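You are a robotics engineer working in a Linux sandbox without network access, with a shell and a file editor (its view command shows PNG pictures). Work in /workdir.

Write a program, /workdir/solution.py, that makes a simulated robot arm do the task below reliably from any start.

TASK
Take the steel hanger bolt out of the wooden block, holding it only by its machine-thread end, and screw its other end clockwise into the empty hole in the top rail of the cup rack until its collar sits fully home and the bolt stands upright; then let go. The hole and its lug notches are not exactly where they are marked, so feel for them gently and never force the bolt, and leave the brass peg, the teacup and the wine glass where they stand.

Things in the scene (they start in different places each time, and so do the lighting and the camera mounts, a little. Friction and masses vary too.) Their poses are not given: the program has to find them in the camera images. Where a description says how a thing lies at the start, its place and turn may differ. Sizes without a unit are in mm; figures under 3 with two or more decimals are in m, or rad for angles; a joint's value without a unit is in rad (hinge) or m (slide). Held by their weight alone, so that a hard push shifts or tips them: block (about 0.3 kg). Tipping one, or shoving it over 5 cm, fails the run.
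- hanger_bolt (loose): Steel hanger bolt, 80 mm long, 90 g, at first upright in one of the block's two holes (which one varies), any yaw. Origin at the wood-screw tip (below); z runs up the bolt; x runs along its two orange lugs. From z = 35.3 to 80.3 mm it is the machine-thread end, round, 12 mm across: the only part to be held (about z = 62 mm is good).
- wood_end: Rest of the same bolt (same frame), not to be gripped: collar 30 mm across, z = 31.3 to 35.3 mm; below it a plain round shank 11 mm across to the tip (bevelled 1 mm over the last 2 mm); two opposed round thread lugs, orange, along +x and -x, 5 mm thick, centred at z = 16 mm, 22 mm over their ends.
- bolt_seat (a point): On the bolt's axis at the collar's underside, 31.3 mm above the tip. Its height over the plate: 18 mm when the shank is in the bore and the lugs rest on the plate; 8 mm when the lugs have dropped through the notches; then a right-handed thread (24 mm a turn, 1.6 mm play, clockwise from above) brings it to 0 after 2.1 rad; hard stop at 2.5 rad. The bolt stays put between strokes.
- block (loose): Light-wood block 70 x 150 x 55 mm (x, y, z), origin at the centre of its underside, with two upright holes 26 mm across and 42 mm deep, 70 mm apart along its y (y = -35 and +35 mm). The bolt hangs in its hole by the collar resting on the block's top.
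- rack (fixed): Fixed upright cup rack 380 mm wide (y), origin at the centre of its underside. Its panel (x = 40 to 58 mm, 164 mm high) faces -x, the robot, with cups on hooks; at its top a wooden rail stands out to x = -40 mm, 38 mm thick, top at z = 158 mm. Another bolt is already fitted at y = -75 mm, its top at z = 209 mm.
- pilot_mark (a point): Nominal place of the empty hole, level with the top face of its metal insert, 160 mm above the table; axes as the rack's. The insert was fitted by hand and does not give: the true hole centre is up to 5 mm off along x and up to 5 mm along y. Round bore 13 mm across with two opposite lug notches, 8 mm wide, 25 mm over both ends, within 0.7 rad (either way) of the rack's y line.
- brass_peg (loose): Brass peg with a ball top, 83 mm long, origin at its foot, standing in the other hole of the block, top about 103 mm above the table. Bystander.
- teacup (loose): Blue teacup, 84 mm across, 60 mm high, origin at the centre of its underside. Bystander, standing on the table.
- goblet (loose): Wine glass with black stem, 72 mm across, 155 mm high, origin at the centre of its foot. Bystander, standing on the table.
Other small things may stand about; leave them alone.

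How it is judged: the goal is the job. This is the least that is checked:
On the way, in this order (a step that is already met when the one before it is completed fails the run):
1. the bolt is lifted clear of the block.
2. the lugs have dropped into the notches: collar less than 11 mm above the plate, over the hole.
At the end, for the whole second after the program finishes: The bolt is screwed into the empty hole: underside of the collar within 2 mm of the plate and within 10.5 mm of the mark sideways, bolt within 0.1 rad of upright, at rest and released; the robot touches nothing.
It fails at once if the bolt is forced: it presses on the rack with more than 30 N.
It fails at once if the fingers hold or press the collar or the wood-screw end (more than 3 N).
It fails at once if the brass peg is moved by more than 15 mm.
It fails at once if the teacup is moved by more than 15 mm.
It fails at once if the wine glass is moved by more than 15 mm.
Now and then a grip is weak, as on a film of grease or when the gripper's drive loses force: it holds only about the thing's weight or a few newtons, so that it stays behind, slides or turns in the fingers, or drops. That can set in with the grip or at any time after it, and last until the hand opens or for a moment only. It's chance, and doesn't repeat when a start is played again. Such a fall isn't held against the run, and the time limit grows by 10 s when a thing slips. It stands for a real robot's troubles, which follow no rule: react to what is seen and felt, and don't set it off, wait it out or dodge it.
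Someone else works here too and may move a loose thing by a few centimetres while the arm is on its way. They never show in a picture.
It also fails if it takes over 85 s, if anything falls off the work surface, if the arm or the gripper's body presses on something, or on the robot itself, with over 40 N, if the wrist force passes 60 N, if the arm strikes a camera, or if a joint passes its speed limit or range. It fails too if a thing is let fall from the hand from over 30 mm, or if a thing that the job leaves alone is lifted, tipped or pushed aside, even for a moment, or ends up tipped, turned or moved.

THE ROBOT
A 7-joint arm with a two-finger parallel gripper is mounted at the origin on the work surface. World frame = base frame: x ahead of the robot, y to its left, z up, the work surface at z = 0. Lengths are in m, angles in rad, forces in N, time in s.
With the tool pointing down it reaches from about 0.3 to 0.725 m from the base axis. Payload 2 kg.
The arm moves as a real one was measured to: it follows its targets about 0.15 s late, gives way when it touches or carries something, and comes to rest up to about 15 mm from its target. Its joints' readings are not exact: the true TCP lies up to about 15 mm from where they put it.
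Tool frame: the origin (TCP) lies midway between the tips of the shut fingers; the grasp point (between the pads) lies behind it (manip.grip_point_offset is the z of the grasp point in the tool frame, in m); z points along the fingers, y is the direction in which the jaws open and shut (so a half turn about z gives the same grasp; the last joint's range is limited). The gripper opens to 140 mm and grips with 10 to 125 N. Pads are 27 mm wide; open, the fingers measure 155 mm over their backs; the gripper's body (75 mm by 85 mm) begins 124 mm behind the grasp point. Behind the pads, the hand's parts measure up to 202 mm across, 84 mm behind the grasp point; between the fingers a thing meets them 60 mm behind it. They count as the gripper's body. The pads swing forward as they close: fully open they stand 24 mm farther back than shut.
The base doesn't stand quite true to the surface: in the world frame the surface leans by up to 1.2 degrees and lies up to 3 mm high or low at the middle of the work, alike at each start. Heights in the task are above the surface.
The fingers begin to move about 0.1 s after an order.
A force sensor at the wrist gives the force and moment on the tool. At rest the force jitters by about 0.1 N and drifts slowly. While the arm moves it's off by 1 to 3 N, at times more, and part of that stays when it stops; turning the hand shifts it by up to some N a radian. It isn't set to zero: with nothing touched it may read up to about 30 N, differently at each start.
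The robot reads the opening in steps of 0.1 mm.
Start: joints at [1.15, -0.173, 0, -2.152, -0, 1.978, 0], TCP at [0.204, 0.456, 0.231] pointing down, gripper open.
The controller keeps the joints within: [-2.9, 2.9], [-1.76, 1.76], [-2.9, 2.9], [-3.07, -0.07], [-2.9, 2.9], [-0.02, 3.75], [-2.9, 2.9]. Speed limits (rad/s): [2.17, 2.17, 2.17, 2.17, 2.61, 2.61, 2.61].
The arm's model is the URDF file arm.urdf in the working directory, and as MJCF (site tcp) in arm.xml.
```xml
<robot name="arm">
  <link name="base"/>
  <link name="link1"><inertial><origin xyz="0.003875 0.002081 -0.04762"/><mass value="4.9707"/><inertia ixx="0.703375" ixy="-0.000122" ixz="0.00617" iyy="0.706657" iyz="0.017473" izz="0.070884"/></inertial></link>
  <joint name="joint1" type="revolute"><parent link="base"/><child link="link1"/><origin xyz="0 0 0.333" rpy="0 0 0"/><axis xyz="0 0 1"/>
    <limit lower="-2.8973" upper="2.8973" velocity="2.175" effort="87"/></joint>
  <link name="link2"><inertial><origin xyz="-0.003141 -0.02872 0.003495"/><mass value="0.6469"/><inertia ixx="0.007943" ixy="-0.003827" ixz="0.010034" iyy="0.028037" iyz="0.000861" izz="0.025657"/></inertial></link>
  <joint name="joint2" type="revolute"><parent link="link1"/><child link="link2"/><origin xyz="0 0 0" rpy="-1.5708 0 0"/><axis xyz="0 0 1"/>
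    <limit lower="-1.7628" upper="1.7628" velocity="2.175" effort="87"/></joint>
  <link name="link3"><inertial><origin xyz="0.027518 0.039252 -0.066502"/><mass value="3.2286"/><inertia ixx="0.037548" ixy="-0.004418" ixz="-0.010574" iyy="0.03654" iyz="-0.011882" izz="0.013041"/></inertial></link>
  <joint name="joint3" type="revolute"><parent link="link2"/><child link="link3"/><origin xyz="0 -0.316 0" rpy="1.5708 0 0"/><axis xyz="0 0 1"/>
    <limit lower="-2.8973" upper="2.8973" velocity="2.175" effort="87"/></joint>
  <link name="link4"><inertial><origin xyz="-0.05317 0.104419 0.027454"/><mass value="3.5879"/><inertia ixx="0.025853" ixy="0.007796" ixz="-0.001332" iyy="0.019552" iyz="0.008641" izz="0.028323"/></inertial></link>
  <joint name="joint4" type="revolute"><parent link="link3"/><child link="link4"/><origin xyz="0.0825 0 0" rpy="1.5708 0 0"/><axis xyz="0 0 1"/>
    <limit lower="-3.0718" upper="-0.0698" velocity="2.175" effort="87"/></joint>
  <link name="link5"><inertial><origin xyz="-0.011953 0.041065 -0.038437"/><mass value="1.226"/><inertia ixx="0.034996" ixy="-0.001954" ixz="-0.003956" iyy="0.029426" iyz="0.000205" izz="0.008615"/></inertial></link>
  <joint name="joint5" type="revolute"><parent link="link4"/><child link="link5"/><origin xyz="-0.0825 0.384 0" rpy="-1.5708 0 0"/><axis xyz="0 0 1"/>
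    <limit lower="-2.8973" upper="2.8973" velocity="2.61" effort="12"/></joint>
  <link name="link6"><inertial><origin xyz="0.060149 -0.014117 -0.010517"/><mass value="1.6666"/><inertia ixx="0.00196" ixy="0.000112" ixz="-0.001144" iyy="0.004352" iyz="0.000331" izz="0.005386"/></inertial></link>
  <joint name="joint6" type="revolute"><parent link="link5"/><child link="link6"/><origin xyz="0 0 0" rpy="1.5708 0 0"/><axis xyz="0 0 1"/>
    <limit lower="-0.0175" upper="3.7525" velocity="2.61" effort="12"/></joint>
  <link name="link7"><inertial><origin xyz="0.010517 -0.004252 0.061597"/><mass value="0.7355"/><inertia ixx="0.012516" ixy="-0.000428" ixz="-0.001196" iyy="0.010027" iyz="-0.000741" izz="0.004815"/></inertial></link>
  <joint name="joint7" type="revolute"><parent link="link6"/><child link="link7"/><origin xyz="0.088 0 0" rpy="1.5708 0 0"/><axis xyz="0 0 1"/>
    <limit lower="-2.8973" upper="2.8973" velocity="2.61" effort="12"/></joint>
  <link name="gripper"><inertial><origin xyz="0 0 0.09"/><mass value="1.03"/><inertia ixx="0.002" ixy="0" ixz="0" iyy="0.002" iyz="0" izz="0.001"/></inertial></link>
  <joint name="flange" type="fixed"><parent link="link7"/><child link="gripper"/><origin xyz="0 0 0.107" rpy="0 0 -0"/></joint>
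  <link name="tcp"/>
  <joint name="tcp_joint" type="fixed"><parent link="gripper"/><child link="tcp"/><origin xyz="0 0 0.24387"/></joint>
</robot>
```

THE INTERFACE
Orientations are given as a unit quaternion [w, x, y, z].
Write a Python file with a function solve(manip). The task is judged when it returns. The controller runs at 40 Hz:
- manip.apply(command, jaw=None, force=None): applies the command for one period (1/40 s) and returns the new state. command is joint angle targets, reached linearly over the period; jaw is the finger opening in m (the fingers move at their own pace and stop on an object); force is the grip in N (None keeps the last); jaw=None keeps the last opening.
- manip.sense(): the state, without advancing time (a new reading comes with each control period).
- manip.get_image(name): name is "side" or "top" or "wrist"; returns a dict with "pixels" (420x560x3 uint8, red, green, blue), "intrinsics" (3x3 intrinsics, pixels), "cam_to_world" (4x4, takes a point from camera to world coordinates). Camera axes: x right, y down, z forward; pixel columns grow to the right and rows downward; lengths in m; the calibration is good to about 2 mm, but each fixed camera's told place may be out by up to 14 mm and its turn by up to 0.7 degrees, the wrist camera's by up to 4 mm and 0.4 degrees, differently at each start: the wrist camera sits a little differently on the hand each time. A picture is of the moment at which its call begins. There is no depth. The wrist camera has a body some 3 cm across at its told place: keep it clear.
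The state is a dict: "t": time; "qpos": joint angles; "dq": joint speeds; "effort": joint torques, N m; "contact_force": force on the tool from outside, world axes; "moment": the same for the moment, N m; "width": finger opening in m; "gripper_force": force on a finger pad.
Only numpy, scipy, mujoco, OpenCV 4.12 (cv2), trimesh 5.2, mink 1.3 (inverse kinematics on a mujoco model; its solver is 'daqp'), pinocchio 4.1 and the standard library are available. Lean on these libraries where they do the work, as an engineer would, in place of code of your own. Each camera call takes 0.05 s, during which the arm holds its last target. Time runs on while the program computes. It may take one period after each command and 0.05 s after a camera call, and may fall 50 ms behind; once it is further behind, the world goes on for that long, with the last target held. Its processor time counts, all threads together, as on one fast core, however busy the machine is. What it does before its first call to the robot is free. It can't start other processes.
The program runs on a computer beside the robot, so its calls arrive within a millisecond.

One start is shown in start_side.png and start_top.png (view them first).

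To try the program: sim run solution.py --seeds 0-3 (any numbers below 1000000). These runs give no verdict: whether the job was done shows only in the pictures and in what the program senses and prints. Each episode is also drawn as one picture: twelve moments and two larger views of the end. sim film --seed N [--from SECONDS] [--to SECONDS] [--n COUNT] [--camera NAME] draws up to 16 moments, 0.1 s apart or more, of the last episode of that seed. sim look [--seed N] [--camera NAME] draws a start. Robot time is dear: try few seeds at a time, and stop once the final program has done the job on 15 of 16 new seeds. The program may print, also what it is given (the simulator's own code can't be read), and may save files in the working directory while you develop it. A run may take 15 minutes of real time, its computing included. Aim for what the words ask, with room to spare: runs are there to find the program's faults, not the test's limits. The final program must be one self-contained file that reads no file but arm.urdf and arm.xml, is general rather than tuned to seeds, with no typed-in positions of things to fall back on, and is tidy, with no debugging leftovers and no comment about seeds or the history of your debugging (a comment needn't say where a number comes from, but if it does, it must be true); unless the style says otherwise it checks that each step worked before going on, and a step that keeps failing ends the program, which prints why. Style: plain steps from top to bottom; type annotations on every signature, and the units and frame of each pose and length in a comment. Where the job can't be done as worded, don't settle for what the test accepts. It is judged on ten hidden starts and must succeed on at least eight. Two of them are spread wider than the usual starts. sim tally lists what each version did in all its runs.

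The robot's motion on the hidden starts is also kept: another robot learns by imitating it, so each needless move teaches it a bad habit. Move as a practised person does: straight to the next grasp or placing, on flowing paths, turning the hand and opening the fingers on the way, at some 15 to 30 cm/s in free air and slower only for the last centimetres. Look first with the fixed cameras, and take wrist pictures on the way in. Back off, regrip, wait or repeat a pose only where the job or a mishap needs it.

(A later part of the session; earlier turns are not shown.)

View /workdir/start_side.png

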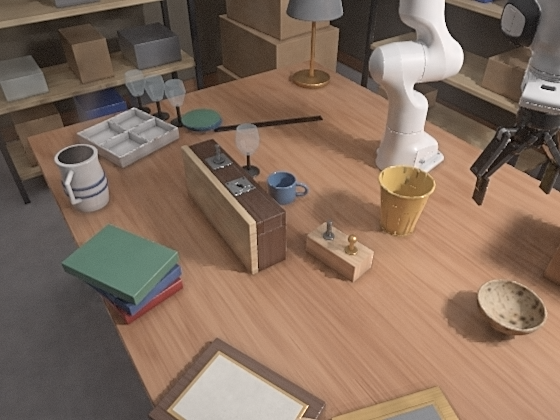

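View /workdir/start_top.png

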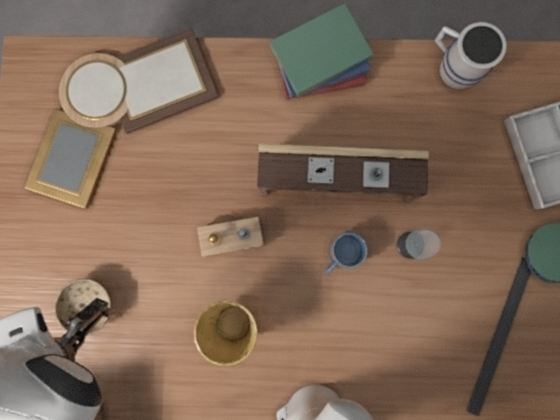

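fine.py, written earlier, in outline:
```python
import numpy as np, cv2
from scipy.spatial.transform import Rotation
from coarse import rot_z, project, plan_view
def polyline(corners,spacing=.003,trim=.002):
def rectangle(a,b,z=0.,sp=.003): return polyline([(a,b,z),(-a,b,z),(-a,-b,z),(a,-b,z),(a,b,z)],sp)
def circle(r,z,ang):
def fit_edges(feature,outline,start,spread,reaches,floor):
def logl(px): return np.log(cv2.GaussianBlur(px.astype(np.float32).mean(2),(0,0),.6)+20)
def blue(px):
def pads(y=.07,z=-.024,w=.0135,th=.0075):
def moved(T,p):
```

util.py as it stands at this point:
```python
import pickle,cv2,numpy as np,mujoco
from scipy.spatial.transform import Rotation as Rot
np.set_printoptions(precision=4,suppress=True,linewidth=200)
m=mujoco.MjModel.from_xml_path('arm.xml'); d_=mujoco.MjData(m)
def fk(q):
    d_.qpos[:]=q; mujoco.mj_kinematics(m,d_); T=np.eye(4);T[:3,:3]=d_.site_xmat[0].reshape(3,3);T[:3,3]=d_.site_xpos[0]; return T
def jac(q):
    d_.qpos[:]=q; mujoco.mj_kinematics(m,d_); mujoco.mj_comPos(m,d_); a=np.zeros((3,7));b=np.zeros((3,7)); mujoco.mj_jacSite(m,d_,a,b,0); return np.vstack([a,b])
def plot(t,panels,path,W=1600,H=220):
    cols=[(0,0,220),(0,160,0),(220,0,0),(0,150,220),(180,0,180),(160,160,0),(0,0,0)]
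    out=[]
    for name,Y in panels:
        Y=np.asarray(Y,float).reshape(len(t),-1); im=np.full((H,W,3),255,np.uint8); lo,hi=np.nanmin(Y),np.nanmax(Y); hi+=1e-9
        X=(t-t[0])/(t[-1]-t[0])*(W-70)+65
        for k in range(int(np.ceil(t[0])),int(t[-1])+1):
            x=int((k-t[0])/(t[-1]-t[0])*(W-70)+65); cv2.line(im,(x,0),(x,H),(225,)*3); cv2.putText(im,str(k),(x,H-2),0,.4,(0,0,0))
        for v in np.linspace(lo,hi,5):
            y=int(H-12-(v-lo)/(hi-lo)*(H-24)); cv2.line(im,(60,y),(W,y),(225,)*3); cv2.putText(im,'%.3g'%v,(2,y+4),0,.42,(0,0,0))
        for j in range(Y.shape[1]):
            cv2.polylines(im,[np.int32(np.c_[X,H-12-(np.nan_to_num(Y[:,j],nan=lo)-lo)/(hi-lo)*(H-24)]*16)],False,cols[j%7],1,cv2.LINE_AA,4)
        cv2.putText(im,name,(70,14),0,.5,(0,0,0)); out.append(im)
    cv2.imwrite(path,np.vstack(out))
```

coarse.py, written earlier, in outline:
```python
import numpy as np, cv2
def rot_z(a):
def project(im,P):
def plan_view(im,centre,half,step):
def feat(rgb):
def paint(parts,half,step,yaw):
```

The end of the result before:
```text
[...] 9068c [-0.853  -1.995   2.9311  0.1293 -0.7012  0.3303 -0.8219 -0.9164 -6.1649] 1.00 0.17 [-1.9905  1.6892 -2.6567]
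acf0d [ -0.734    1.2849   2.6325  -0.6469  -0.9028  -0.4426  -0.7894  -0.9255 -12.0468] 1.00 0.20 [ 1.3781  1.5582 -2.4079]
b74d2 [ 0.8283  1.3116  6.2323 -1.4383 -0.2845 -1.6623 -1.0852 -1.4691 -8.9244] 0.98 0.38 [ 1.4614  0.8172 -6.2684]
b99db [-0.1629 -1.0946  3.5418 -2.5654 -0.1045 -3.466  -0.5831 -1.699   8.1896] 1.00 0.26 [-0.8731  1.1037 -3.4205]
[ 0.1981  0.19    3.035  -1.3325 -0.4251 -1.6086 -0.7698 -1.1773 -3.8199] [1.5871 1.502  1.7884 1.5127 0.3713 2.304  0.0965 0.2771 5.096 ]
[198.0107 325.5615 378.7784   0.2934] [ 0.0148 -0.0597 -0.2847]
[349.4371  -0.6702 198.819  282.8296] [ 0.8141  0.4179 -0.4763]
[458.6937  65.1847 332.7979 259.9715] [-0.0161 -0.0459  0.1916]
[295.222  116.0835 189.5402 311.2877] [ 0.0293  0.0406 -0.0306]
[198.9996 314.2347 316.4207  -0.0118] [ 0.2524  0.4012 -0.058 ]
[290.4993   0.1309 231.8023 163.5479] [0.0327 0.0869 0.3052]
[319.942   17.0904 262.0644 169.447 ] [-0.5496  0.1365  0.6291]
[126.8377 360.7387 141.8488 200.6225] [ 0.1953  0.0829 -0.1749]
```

```bash
cd /workdir; cat > a6.py <<'E'
from fine import *; from util import *; from coarse import *
def lin(px): return cv2.GaussianBlur(px.astype(np.float32).mean(2),(0,0),.6)/100
for h in ('373df','9068c'):
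  for tipz in (-.024,-.027):
    log,ims,top,bolt,hole=pickle.load(open(f'data/ex1_{h}.pkl','rb'))
    _,s,im=ims[0]; T=np.linalg.inv(fk(s['qpos']))@im['cam_to_world']
    p,q=fit_edges(-lin(im['pixels']),lambda p:project(dict(im,cam_to_world=moved(T,p)),pads(z=tipz,w=.01275,th=.0064)),np.zeros(6),[.003]*3+[.004]*3,(12,6,3,2),.05); T=moved(T,p); print(h,p*1e3,q)
    b=match(top,BLOCK,.085,(.45,.05,.055),.45,.005,np.arange(0,6.28,.2)); r=match(top,RACK,.15,(.5,0,.16),.4,.006,np.arange(-.9,.91,.1))
    for n,s,im in ims[1:]:
        im=dict(im,cam_to_world=fk(s['qpos'])@T)
        if n[0]=='b':
            c=match(im,BLOCK,.085,b[1],.04,.002,b[2]+np.arange(-.2,.21,.1)); R=rectangle(.035,.075)
        else:
            c=match(im,RACK,.06,r[1],.04,.002,r[2]+np.arange(-.1,.11,.1)); R=rectangle(.03,.03,0,.002)
        p,q=fit_edges(lin(im['pixels']),lambda p:project(im,R@rot_z(p[3]).T+p[:3]),np.r_[c[1],c[2]],[.01,.01,.02,.1],(8,4,2,2),.04)
        p2,q2=fit_edges(lin(im['pixels']),lambda p:project(im,R@(Rot.from_rotvec([p[4],p[5],0]).as_matrix()@rot_z(p[3])).T+p[:3]),np.r_[p,0,0],[.01,.01,.02,.1,.1,.1],(3,2,2),.04)
        print(n,p,'%.2f'%q,p2,fk(s['qpos'])[:3,3])
E
python a6.py
```

```text
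373df [-1.2376  1.1064  3.2854  0.5219 -1.4916  2.8567] 1.0
b1 [0.4072 0.1671 0.0585 3.3761] 0.86 [ 0.4073  0.1669  0.0599  3.3764 -0.0148 -0.009 ] [0.4109 0.1456 0.1973]
b2 [0.4064 0.169  0.0583 3.3782] 0.82 [ 0.4066  0.1688  0.06    3.3793 -0.0175 -0.0048] [0.413  0.1462 0.1457]
b3 [0.4049 0.1698 0.0578 3.4017] 0.70 [ 0.4064  0.1696  0.06    3.3796 -0.0175 -0.0081] [0.4126 0.1459 0.1228]
h1 [ 0.6661 -0.1395  0.1434 -0.2736] 0.94 [ 0.6661 -0.1396  0.1437 -0.2731 -0.0106 -0.0026] [ 0.6749 -0.1326  0.2666]
h2 [ 0.6659 -0.138   0.1462 -0.2706] 0.93 [ 0.666  -0.1382  0.1469 -0.2695 -0.0213 -0.0033] [ 0.67   -0.1319  0.2165]
h3 [ 0.6744 -0.1464  0.1462 -0.2622] 0.79 [ 0.6745 -0.1464  0.1454 -0.2682 -0.0463  0.0148] [ 0.6699 -0.1308  0.2195]
373df [-1.3212  1.1499  0.3652  0.7272 -1.0053  2.8881] 1.0
b1 [0.4072 0.1671 0.0615 3.3761] 0.86 [ 0.4073  0.167   0.0629  3.3764 -0.0146 -0.0076] [0.4109 0.1456 0.1973]
b2 [0.4064 0.1691 0.0613 3.3782] 0.82 [ 0.4067  0.1688  0.0629  3.3793 -0.0171 -0.0046] [0.413  0.1462 0.1457]
b3 [0.4052 0.1699 0.061  3.398 ] 0.71 [ 0.4064  0.1697  0.063   3.3794 -0.017  -0.0084] [0.4126 0.1459 0.1228]
h1 [ 0.666  -0.1394  0.1463 -0.2734] 0.94 [ 0.666  -0.1395  0.1466 -0.2731 -0.0107 -0.0013] [ 0.6749 -0.1326  0.2666]
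h2 [ 0.6659 -0.138   0.1492 -0.2706] 0.93 [ 0.666  -0.1381  0.1499 -0.2697 -0.0208 -0.0029] [ 0.67   -0.1319  0.2165]
h3 [ 0.6745 -0.1465  0.1492 -0.2624] 0.79 [ 0.6747 -0.1465  0.1483 -0.2685 -0.0476  0.0136] [ 0.6699 -0.1308  0.2195]
9068c [-0.9762 -1.9778  3.0025  0.3523 -0.176   0.1965] 1.0
b1 [0.3267 0.2888 0.063  0.5563] 1.00 [ 0.3266  0.2891  0.0632  0.5571 -0.0213 -0.0027] [0.287  0.3421 0.1976]
b2 [0.3253 0.2904 0.0624 0.5592] 1.00 [ 0.3253  0.2905  0.0624  0.5592 -0.012   0.003 ] [0.2857 0.3406 0.1459]
b3 [0.3247 0.2911 0.0623 0.5593] 0.99 [ 0.3247  0.2912  0.0623  0.5593 -0.0056  0.0004] [0.2856 0.3404 0.1227]
h1 [0.6547 0.1097 0.1406 0.1999] 1.00 [ 0.655   0.1097  0.1426  0.2073 -0.1111  0.0246] [0.6452 0.1385 0.2663]
h2 [0.6542 0.1111 0.1436 0.2016] 1.00 [ 0.6545  0.1112  0.1451  0.2091 -0.0897  0.0272] [0.6398 0.1369 0.2167]
h3 [0.6651 0.1051 0.1438 0.2062] 0.78 [ 0.6651  0.1051  0.1435  0.2025 -0.0104  0.0083] [0.6402 0.138  0.2188]
9068c [-1.0661 -1.8967  0.064   0.7204  0.2851  0.2216] 1.0
b1 [0.3267 0.2889 0.0659 0.5563] 1.00 [ 0.3266  0.2892  0.0661  0.557  -0.0208 -0.0024] [0.287  0.3421 0.1976]
b2 [0.3253 0.2905 0.0653 0.5592] 1.00 [ 0.3253  0.2906  0.0654  0.5592 -0.0115  0.0036] [0.2857 0.3406 0.1459]
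b3 [0.3247 0.2912 0.0652 0.5593] 0.99 [ 0.3247  0.2912  0.0653  0.5593 -0.0054  0.0008] [0.2856 0.3404 0.1227]
h1 [0.6546 0.1097 0.1436 0.1999] 1.00 [ 0.6549  0.1097  0.1455  0.2073 -0.1109  0.0257] [0.6452 0.1385 0.2663]
h2 [0.6542 0.1112 0.1466 0.2016] 1.00 [ 0.6545  0.1112  0.148   0.2091 -0.0895  0.0278] [0.6398 0.1369 0.2167]
h3 [0.6652 0.1051 0.1468 0.2061] 0.78 [ 0.6652  0.1051  0.1465  0.2025 -0.0095  0.009 ] [0.6402 0.138  0.2188]
```

```bash
cd /workdir; cat > servo.py <<'E'
import mujoco, mink
PERIOD=.025; LEAD=.1
KQ=np.array([40,30,50,25,35,25,10.]);DQ=np.array([4,6,5,5,3,2,1.]);KX=np.repeat([750,15.],3);DX=np.repeat([37,2.],3)
FR=np.array([.85,1.3,.68,1.03,.8,.9,.45]); BIAS=np.array([0,-1.43,0,.92,0,.14,.03])
def attitude(x): return Rotation.from_rotvec([x[4],x[5],0]).as_matrix()@rot_z(x[3])@np.diag([1,-1,-1.])
class Arm:
    def __init__(s,manip):
        s.manip=manip; s.m=mujoco.MjModel.from_xml_path('arm.xml'); s.d=mujoco.MjData(s.m); s.cfg=mink.Configuration(s.m)
        s.ft=mink.FrameTask('tcp','site',1.,1.); s.pt=mink.PostureTask(s.m,cost=np.array([0,0,.1,0,0,0,0])+1e-4)
        s.state=manip.sense(); q=s.state['qpos']; s.cfg.update(q); s.pt.set_target(q); T=s.tool()
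        s.goal=np.r_[T[:3,3],np.arctan2(T[1,0],T[0,0]),0,0]; s.strokes=[]; s.I=BIAS.copy(); s.jaw=None; s.force=None; s.soft=False; s.log=[]; s.ims=[]
    def tool(s):
        s.d.qpos[:]=s.state['qpos']; mujoco.mj_forward(s.m,s.d); T=np.eye(4); T[:3,:3]=s.d.site_xmat[0].reshape(3,3); T[:3,3]=s.d.site_xpos[0]; return T
    def ref(s,t):
        x=s.goal.copy()
        for a,T,d in s.strokes:
            u=min(max((t-a)/T,0),1); x-=d*(1-u**3*(10-15*u+6*u*u))
        return x
    def ik(s,t):
        x=s.ref(t); s.ft.set_target(mink.SE3.from_rotation_and_translation(mink.SO3.from_matrix(attitude(x)),x[:3]))
        for _ in range(2): s.cfg.integrate_inplace(mink.solve_ik(s.cfg,[s.ft,s.pt],1.,'daqp',damping=1e-6,limits=[]),1.)
        return s.cfg.q.copy()
    def move(s,goal,T,delay=0):
        g=s.goal.copy(); g[:len(goal)]=goal; s.strokes.append((s.state['t']+LEAD+delay,T,g-s.goal)); s.goal=g
    def step(s,ahead=0):
        st=s.state=s.manip.sense(); t=st['t']; h=PERIOD
        q0,q1,qa,qb,qc=[s.ik(t+x) for x in (0,h,LEAD+ahead-h,LEAD+ahead,LEAD+ahead+h)]
        v=(qc-qa)/2/h; a=(qc-2*qb+qa)/h/h; e=q0-st['qpos']; ep=e+.06*((q1-q0)/h-st['dq'])
        s.tool(); J=np.zeros((6,7)); mujoco.mj_jac(s.m,s.d,J[:3],J[3:],s.d.xpos[-1],s.m.nbody-1)
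        K=np.diag(KQ)+J.T@(KX[:,None]*J); D=np.diag(DQ)+J.T@(DX[:,None]*J); Ma=np.zeros(7); mujoco.mj_mulM(s.m,s.d,Ma,a)
        if s.soft: e=ep=np.zeros(7)
        s.I+=1.2*h*K@np.clip(e,-.004,.004)
        tau=Ma+D@v+.76*FR*np.tanh((v+3*ep)/.003)+s.I
        c=qb+np.linalg.solve(K,tau)+.6*ep
        s.state=s.manip.apply(c,jaw=s.jaw,force=s.force); s.log.append((s.ref(s.state['t']),c,s.state))
    def wait(s,T):
        t=s.state['t']+T
        while s.state['t']<t-1e-6: s.step()
    def finish(s,extra=0): s.wait(max(a+T for a,T,_ in s.strokes)-s.state['t']+extra)
    def look(s,name,tag=''):
        s.step(PERIOD); st=s.state; im=s.manip.get_image(name); s.ims.append((tag,name,st,im)); return im
E
(sed '/^if __name__/,$d' coarse.py; sed '/^if __name__/,$d; /^from coarse/d' fine.py; cat servo.py) > base.py
cp base.py ex2.py; cat >> ex2.py <<'E'
import pickle,hashlib
def lin(px): return cv2.GaussianBlur(px.astype(np.float32).mean(2),(0,0),.6)/100
def solve(manip):
    top=manip.get_image('top'); h=hashlib.md5(top['pixels'].tobytes()).hexdigest()[:5]
    A=Arm(manip); im=A.look('wrist','start'); T=np.linalg.inv(A.tool())@im['cam_to_world']
    p,q=fit_edges(-lin(im['pixels']),lambda p:project(dict(im,cam_to_world=moved(T,p)),pads(z=-.027,w=.01275,th=.0064)),np.zeros(6),[.003]*3+[.004]*3,(12,6,3,2),.05); T=moved(T,p)
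    b=match(top,BLOCK,.085,(.45,.05,.055),.45,.005,np.arange(0,6.28,.2)); r=match(top,RACK,.15,(.5,0,.16),.4,.006,np.arange(-.9,.91,.1))
    bolt=b[1]+rot_z(b[2])@[0,.035,0]; hole=r[1]; yaw=(b[2]+np.pi/2)%np.pi; A.state=manip.sense()
    def view(x,T_,tag): A.move(x,T_); A.finish(.15); im=A.look('wrist',tag); return dict(im,cam_to_world=A.tool()@T)
    try:
        A.jaw=.1
        view([*hole[:2],.33,1.5],2.4,'h'); view([*hole[:2],.24,1.5],1,'h'); view([*hole[:2],.24,0],1.6,'h'); view([*hole[:2],.24,-1.5],1.6,'h'); view([*hole[:2],.33,-1.5],1,'h')
        view([*bolt[:2],.28,yaw-3],2,'b'); view([*bolt[:2],.14,yaw-3],1.2,'b'); view([*bolt[:2],.14,yaw-1.5],1.6,'b'); view([*bolt[:2],.28,yaw],1.6,'b'); A.jaw=.045
        im=view([*bolt[:2],.14,yaw],1.2,'b')
        c=match(im,BLOCK,.085,b[1],.06,.003,b[2]+np.arange(-.2,.21,.1)); p=np.r_[c[1],c[2]]; R=rectangle(.035,.075)
        for dz in (.06,.0187):
            p,q=fit_edges(lin(im['pixels']),lambda p:project(im,R@rot_z(p[3]).T+p[:3]),p,[.01,.01,.02,.1],(8,4,2,2),.04); print(p,q)
            seat=p[:3]+rot_z(p[3])@[0,.035,0]
            im=view([*(seat+[0,0,dz]),yaw],.8,'b')
        A.jaw=0; A.force=30; A.wait(.6); A.look('wrist','g'); A.look('side','g'); print(A.state['width'],A.state['gripper_force'])
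        view([*seat[:2],.16,yaw],1,'g'); A.look('side','g')
        for k in range(1,5): view([*seat[:2],.16,yaw-.6*k],.8,'g'); A.look('side','g')
        view([*seat[:2],.27,yaw-1],1.3,'g'); view([*hole[:2],.25,yaw-1],1.8,'g');A.look('side','g'); view([*hole[:2],.222,yaw-1],.8,'g'); A.look('side','g')
    finally: pickle.dump((A.log,A.ims,top,b,r),open(f'data/ex2_{h}.pkl','wb')); print(h)
E
sim run ex2.py --seeds 1-2
```

```text
seed 1: ran (33.23 s, 0.13 s of it while the program computed)
  peaks (forces smoothed over 0.04 s; joint_speed as a share of its limit): {'wrist_N': 2.24, 'joint_speed': 0.77}
  printed:
    [0.32503414 0.29078097 0.06536418 0.55949525] 1.0
    [0.324688   0.29094452 0.06458111 0.55997893] 0.910958904109589
    0.010087 30.485180576797575
    9068c
seed 2: ran (33.23 s, 0.13 s of it while the program computed)
  peaks (forces smoothed over 0.04 s; joint_speed as a share of its limit): {'wrist_N': 1.96, 'joint_speed': 0.77}
  printed:
    [0.44141298 0.32013298 0.06400931 0.23200044] 0.9452054794520548
    [0.44105015 0.32062818 0.06361331 0.23521393] 0.8493150684931506
    0.009956000000000001 30.775078902952373
    6d11e
seed 1 drawn, picture: /workdir/pics/film_24_1.png
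seed 2 drawn, picture: /workdir/pics/film_24_2.png
2 run
```

```bash
cd /workdir; cat > a7.py <<'E'
from util import *; from fine import *
log,ims,*_=pickle.load(open('data/ex2_9068c.pkl','rb'))
t=np.array([l[2]['t'] for l in log]); P=np.array([l[0] for l in log]); q=np.array([l[2]['qpos'] for l in log])
X=np.array([fk(x)[:3,3] for x in q]); F=np.array([l[2]['contact_force'] for l in log]); M=np.array([l[2]['moment'] for l in log]); Z=np.array([fk(x)[:3,2] for x in q])
plot(t,[('err mm',np.clip((X-P[:,:3])*1e3,-15,15)),('tilt',Z[:,:2]*1e3),('F',F-F[0]),('M',M-M[0]),('yaw',P[:,3])],'pics/p.png')
rows=[]
for h in ('9068c','6d11e'):
    ims=pickle.load(open(f'data/ex2_{h}.pkl','rb'))[1]
    W=[show(i[3],[],(265,180,345,290),3) for i in ims if i[0]=='g' and i[1]=='wrist']; S=[]
    for i in ims:
        if i[1]=='side': c=project(i[3],(fk(i[2]['qpos'])@[0,0,.03,1])[:3]); S.append(show(i[3],[],(int(c[0])-20,int(c[1])-30,int(c[0])+20,int(c[1])+25),6))
    W.pop(6); rows+=[np.hstack(W),np.hstack(S)]
cv2.imwrite('pics/z.png',np.vstack(rows))
E
python a7.py
```

View /workdir/pics/p.png

View /workdir/pics/z.png

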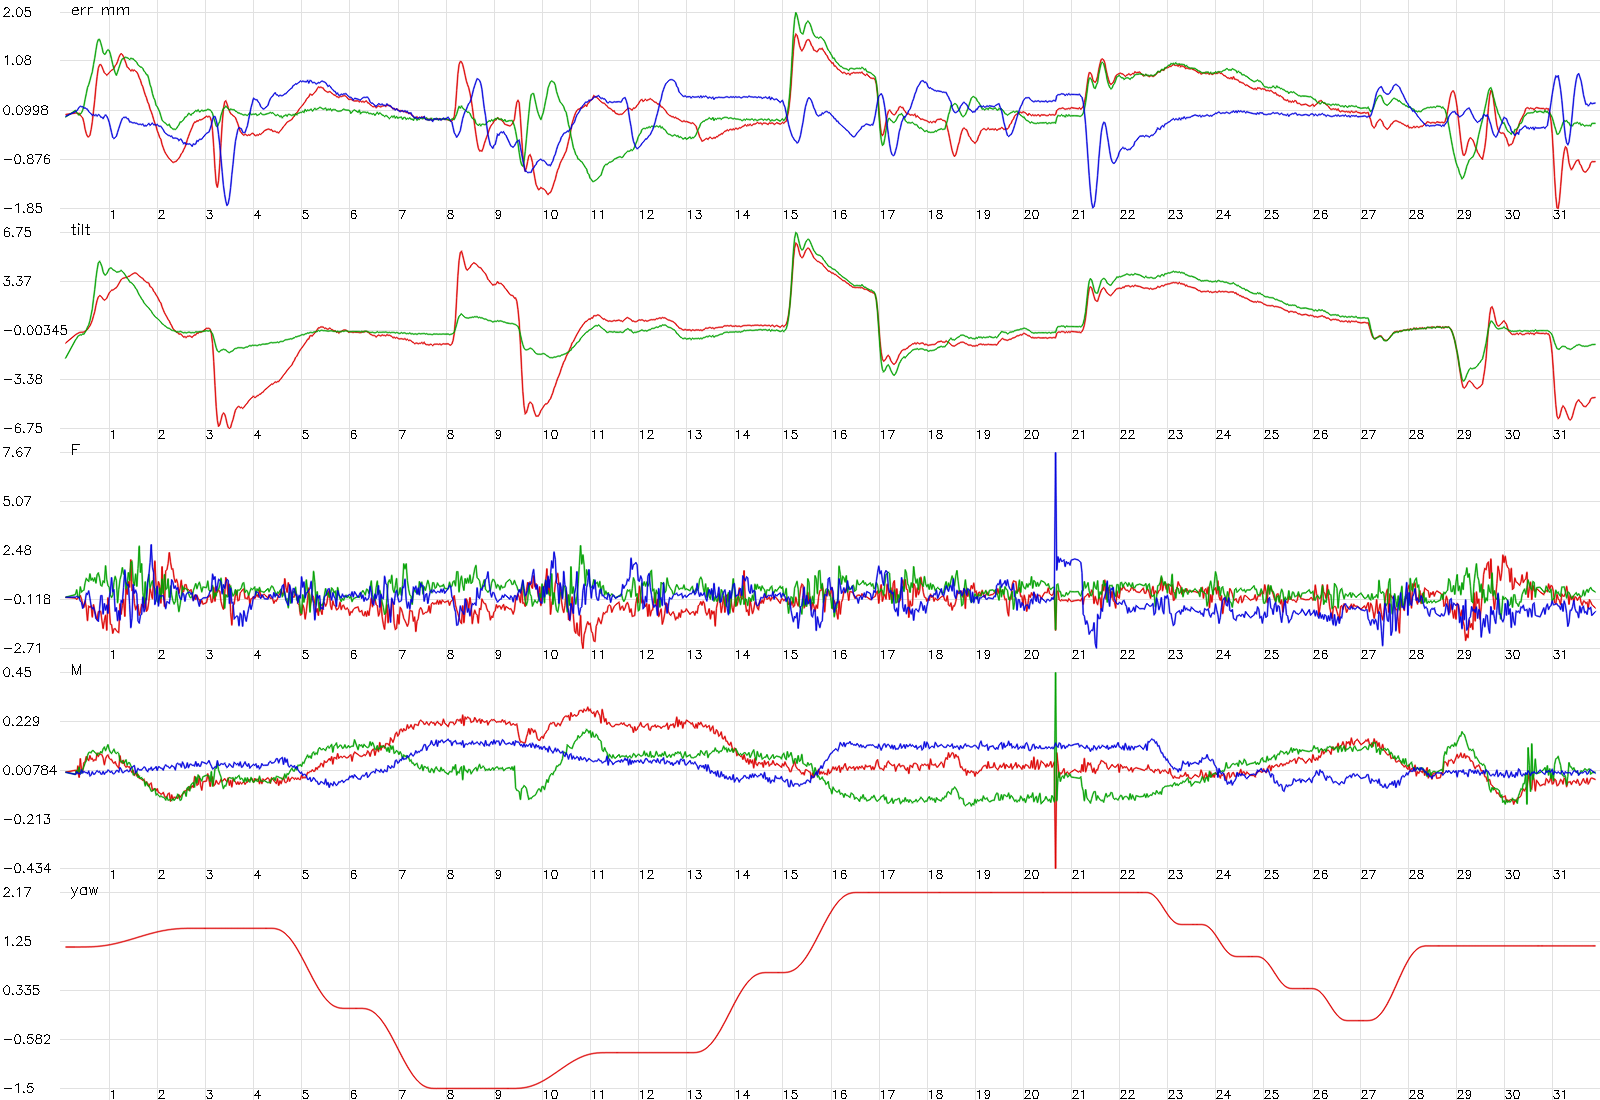

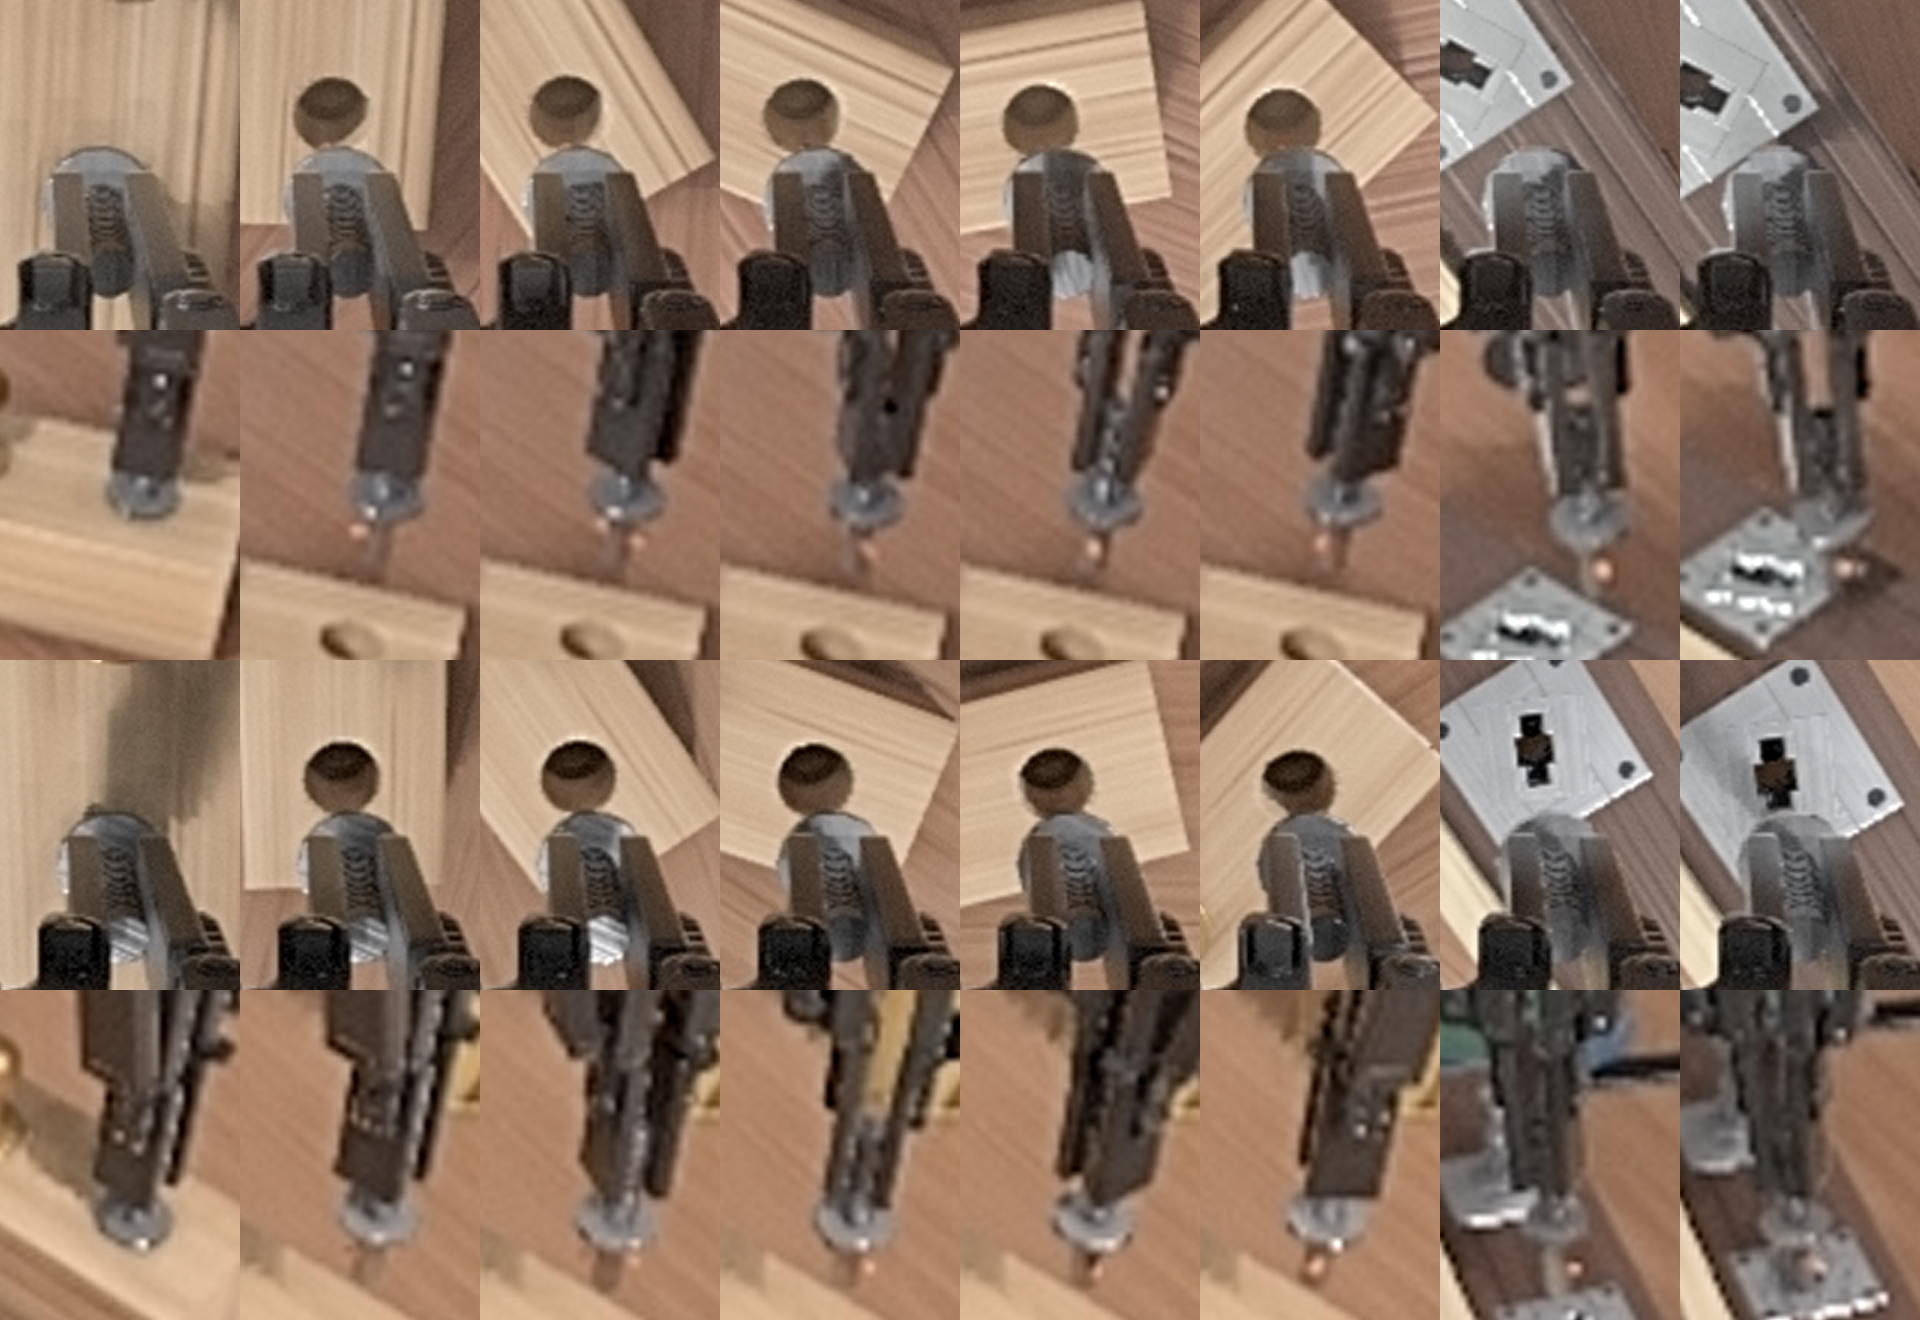

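```bash
cd /workdir; cat > a8.py <<'E'
from fine import *; from util import *; from coarse import *
from scipy.optimize import least_squares
def lin(px): return cv2.GaussianBlur(px.astype(np.float32).mean(2),(0,0),.6)/100
D=[]
for h in ('9068c','6d11e'):
    log,ims,top,b,r=pickle.load(open(f'data/ex2_{h}.pkl','rb'))
    _,_,s,im=ims[0]; T=np.linalg.inv(fk(s['qpos']))@im['cam_to_world']; T0=T
    p,q=fit_edges(-lin(im['pixels']),lambda p:project(dict(im,cam_to_world=moved(T,p)),pads(z=-.027,w=.01275,th=.0064)),np.zeros(6),[.003]*3+[.004]*3,(12,6,3,2),.05); T=moved(T,p); print(h,p*1e3,q); pm=p
    obs=[]
    for n,_,s,im in ims[1:]:
        if n=='g': continue
        im=dict(im,cam_to_world=fk(s['qpos'])@T)
        if n=='b': c=match(im,BLOCK,.085,b[1],.05,.002,b[2]+np.arange(-.2,.21,.1)); R=rectangle(.035,.075)
        else: c=match(im,RACK,.06,r[1],.05,.002,r[2]+np.arange(-.1,.11,.1)); R=rectangle(.028,.028,0,.002)
        p,q=fit_edges(lin(im['pixels']),lambda p:project(im,R@rot_z(p[3]).T+p[:3]),np.r_[c[1],c[2]],[.01,.01,.02,.1],(8,4,2,2),.04)
        print(n,p,'%.2f'%q,fk(s['qpos'])[:3,3],'%.2f'%s['qpos'][6]); pts,g,_=fit_edges.dbg
        obs.append((n,s['qpos'],R[g],pts[g],p))
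    D.append((T0,pm,obs,im['intrinsics']))
def res(x):
    out=[]; size,f,cx,cy,lx,ly,bias=x[:7]
    for k,(T0,pm,obs,K) in enumerate(D):
        y=x[7+21*k:28+21*k]; T=moved(T0,y[:6]); K=K.copy(); K[0,0]*=1+f;K[1,1]*=1+f;K[0,2]+=cx;K[1,2]+=cy
        for n,q,R,pts,p0 in obs:
            p=[o for o in obs if o[0]==n][0][4]+(y[13:17] if n=='b' else y[17:21])
            uv=project(dict(intrinsics=K,cam_to_world=fk(q+y[6:13])@T),(R*(1+size*(n=='h')))@(Rot.from_rotvec([lx,ly,0]).as_matrix()@rot_z(p[3])).T+p[:3]); t=uv[:,1]-uv[:,0]; nn=np.c_[t[:,1],-t[:,0]]/np.linalg.norm(t,axis=1)[:,None]
            out.append((((pts-uv[:,0])*nn).sum(1)+bias)/.3/4)
        out+=[y[:3]/.003,y[3:6]/.004,y[6:13]/.01]
    out.append(x[:7]/[.1,FS,FS*200,FS*200,.02,.02,.3])
    return np.concatenate(out)
for FS in (1e-6,.02):
    r=least_squares(res,np.zeros(49),x_scale=.01); x=r.x; sd=np.sqrt(np.diag(np.linalg.inv(r.jac.T@r.jac)))
    print('rms px',r.fun.std()*1.2,'\nglob',x[:7],sd[:7])
    for k in range(2): print('mount',x[7+21*k:13+21*k]*1e3,sd[7+21*k:13+21*k]*1e3,'\n joints',x[13+21*k:20+21*k]*1e3, x[20+21*k:28+21*k])
E
python a8.py
```

```text
9068c [-1.0059 -1.8455  0.027   0.7312 -0.1264  0.0999] 1.0
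h [0.658  0.1051 0.1674 0.1964] 1.00 [0.6439 0.1381 0.3296] -1.29
h [0.6578 0.1083 0.1662 0.2029] 1.00 [0.6437 0.138  0.2401] -1.29
h [0.6583 0.1073 0.1666 0.2059] 1.00 [0.6443 0.1381 0.2403] 0.21
h [0.6572 0.1075 0.1688 0.2032] 1.00 [0.6439 0.1379 0.2399] 1.71
h [0.6574 0.1045 0.1701 0.196 ] 1.00 [0.6438 0.1379 0.3296] 1.71
b [0.3287 0.2859 0.0685 0.5529] 1.00 [0.2903 0.343  0.2803] 1.70
b [0.3252 0.2901 0.0668 0.5621] 1.00 [0.2901 0.3434 0.1404] 1.70
b [0.3258 0.2905 0.066  0.5619] 0.91 [0.2901 0.3438 0.1403] 0.20
b [0.3285 0.2867 0.0665 0.5502] 1.00 [0.2911 0.3448 0.2798] -1.30
b [0.325  0.2908 0.0654 0.5595] 1.00 [0.2902 0.3436 0.1405] -1.30
b [0.3247 0.2909 0.0646 0.56  ] 0.91 [0.3062 0.3206 0.1256] -1.36
b [0.3237 0.2921 0.0643 0.5634] 0.84 [0.3061 0.3205 0.0836] -1.36
6d11e [-2.2337  0.9524 -1.3326 -3.6274  0.478  -4.7555] 1.0
h [ 0.6099 -0.092   0.1694 -0.2327] 1.00 [ 0.6195 -0.0779  0.3295] -1.62
h [ 0.6107 -0.0889  0.1679 -0.2283] 1.00 [ 0.6184 -0.0778  0.24  ] -1.62
h [ 0.6113 -0.0895  0.1681 -0.2231] 1.00 [ 0.6199 -0.0783  0.2401] -0.13
h [ 0.6108 -0.0892  0.1705 -0.226 ] 1.00 [ 0.6198 -0.0781  0.2399] 1.37
h [ 0.61   -0.0919  0.1722 -0.2305] 1.00 [ 0.6208 -0.0782  0.3296] 1.37
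b [0.4443 0.3154 0.0677 0.2272] 0.84 [0.4372 0.3686 0.2798] 1.93
b [0.4417 0.3192 0.0653 0.2347] 0.86 [0.4378 0.3691 0.1405] 1.93
b [0.4418 0.3198 0.065  0.2371] 0.98 [0.438  0.3694 0.1405] 0.44
b [0.4441 0.3157 0.0654 0.2234] 1.00 [0.4391 0.3703 0.2796] -1.07
b [0.4414 0.3201 0.064  0.232 ] 0.95 [0.4378 0.3691 0.1406] -1.07
b [0.4411 0.3206 0.0636 0.235 ] 0.85 [0.4333 0.3545 0.124 ] -1.08
b [0.4402 0.3219 0.0631 0.2352] 0.82 [0.433  0.3542 0.0828] -1.08
rms px 1.6622606954681067 
glob [ 0.013  -0.     -0.      0.      0.0411  0.1091 -2.8215] [0.0019 0.     0.0002 0.0002 0.0044 0.0057 0.0607]
mount [-17.1892   0.7157   1.0952  -4.0396 -40.9648   2.9949] [0.4618 0.5112 2.9852 0.7375 0.9414 3.7354] 
 joints [ 3.3113 67.4717 36.9345 18.06    7.5926 -6.0472 20.8851] [-0.028   0.005  -0.1318  0.0172 -0.0211  0.0332 -0.1398  0.0187]
mount [-21.0431   4.2067   2.0158  -5.3199 -33.69     1.0767] [0.4973 0.5239 2.9763 0.7156 1.0236 3.8197] 
 joints [ -3.3125  47.9905  61.7874  16.6997   6.9609 -20.3079   6.3419] [-0.0402  0.0236 -0.1326  0.0466 -0.0092  0.0466 -0.1266  0.0489]
rms px 0.3875973671375535 
glob [ 0.0011 -0.2893  5.7346  9.4711 -0.0054  0.0149 -0.0642] [0.0022 0.0032 0.7495 0.6806 0.0046 0.006  0.0717]
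mount [-2.1211 -1.7441  0.1039  0.1419  0.3374 -2.4862] [0.4128 0.4488 2.9892 2.254  1.9599 3.7458] 
 joints [  0.1089   4.2592   6.2921  -5.2948  23.2366   2.4064 -13.5951] [-0.0121  0.0081 -0.0126  0.0154 -0.0048  0.0154 -0.011   0.0217]
mount [-3.0875  0.599  -0.0934 -4.5903  0.9602 -1.4608] [0.4549 0.4506 2.9806 2.2624 2.05   3.8341] 
 joints [-0.1089  1.9215 -0.052  -3.4433 22.7719  3.0153 -9.1701] [-0.0085  0.0092 -0.0119 -0.0008  0.0013  0.0113 -0.009   0.0055]
```

```bash
cd /workdir; sed -i "s/D.append((T0,pm,obs,im\['intrinsics'\]))/D.append((T0,pm,obs,ims[0][3]['intrinsics']))/; s/y\[6:13\]\/.01/y[6:13]\/.015/" a8.py; python a8.py | tail -14
cat > a9.py <<'E'
from fine import *; from util import *; from coarse import *
def lin(px): return cv2.GaussianBlur(px.astype(np.float32).mean(2),(0,0),.6)/100
O=[]
for h in ('9068c','6d11e'):
    log,ims,top,b,r=pickle.load(open(f'data/ex2_{h}.pkl','rb'))
    _,_,s,im=ims[0]; T=np.linalg.inv(fk(s['qpos']))@im['cam_to_world']
    p,q=fit_edges(-lin(im['pixels']),lambda p:project(dict(im,cam_to_world=moved(T,p)),pads(z=-.027,w=.01275,th=.0064)),np.zeros(6),[.003]*3+[.004]*3,(12,6,3,2),.05); T=moved(T,p)
    for i in (6,12,14):
        _,_,s,im=ims[i]; im=dict(im,cam_to_world=T); w=s['width']
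        z=np.sqrt(.1**2-(w/2-.005)**2)-.1
        ol=lambda p:project(im,pads(y=w/2+p[0],z=z+p[1],w=.01275,th=.0064)[np.r_[0:0,15:33,61:79]]+[0,p[2],0])
        p,q=fit_edges(-lin(im['pixels']),ol,np.zeros(3),[.003,.005,.002],(4,3,2),.05); print(w,z,p*1e3,q)
        O.append(show(im,ol(p)[:,0],(220,215,400,300),5))
cv2.imwrite('pics/z.png',np.hstack([np.vstack(O[:3]),np.vstack(O[3:])]))
E
python a9.py
```

View /workdir/pics/z.png

```text
b [0.4411 0.3206 0.0636 0.235 ] 0.85 [0.4333 0.3545 0.124 ] -1.08
b [0.4402 0.3219 0.0631 0.2352] 0.82 [0.433  0.3542 0.0828] -1.08
rms px 0.2039362714812471 
glob [ 0.0001  0.      0.      0.     -0.0054  0.0129  0.0868] [0.0021 0.     0.0002 0.0002 0.0051 0.0062 0.0575]
mount [-1.6559 -1.9048  0.0858  0.587  -0.56   -1.6011] [0.3762 0.4412 2.9897 0.8435 1.0132 3.8544] 
 joints [  0.1345  -1.0231   5.6243  -8.5897  24.6252   2.587  -17.9847] [-0.0123  0.0078 -0.0076  0.0173 -0.0051  0.0153 -0.0051  0.0241]
mount [-2.5504  0.4623 -0.1291 -4.2882 -0.2676 -0.9975] [0.4192 0.4418 2.9818 0.8189 1.1244 3.8847] 
 joints [ -0.1345  -1.3612  -3.2247  -8.3334  23.9967   4.2335 -14.0347] [-0.0085  0.0069 -0.0081 -0.0003 -0.      0.0098 -0.0054  0.0064]
rms px 0.20194280954892152 
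glob [ 0.0006  0.0047  0.2588  0.605  -0.0057  0.0133  0.0432] [0.0022 0.0045 0.738  0.6759 0.0051 0.0064 0.0716]
mount [-1.7559 -1.9007  0.0959  1.4501  0.6868 -1.5814] [0.4121 0.4488 2.9898 2.2503 1.9583 3.8545] 
 joints [  0.1453   1.1955   6.246   -7.1136  24.3306   2.5054 -17.6785] [-0.0123  0.0081 -0.0091  0.0176 -0.005   0.0157 -0.0071  0.0242]
mount [-2.6757  0.4704 -0.1177 -3.3801  1.1037 -0.9927] [0.4584 0.4487 2.9819 2.2609 2.0555 3.8846] 
 joints [ -0.1453  -0.0255  -2.3468  -6.4649  23.7321   3.8389 -13.9378] [-0.0083  0.0077 -0.0092  0.0003  0.0005  0.0102 -0.0065  0.007 ]
0.09995300000000001 -0.010685306652544566 [ 0.3678 -3.2677  0.5725] 0.9722222222222222
0.04506400000000001 -0.0015488497984914307 [-1.0362 -3.2424  1.1539] 0.8333333333333334
0.010087 -9.461250449760428e-09 [1.5153 3.4278 0.1767] 0.2777777777777778
0.09995300000000001 -0.010685306652544566 [ 0.1567 -4.8556  0.4478] 0.8055555555555556
0.04506400000000001 -0.0015488497984914307 [ 0.3791 -3.2381  0.374 ] 0.8333333333333334
0.009956000000000001 -2.4200000198204563e-09 [ 0.0956 -1.9116 -1.3537] 0.19444444444444445
```

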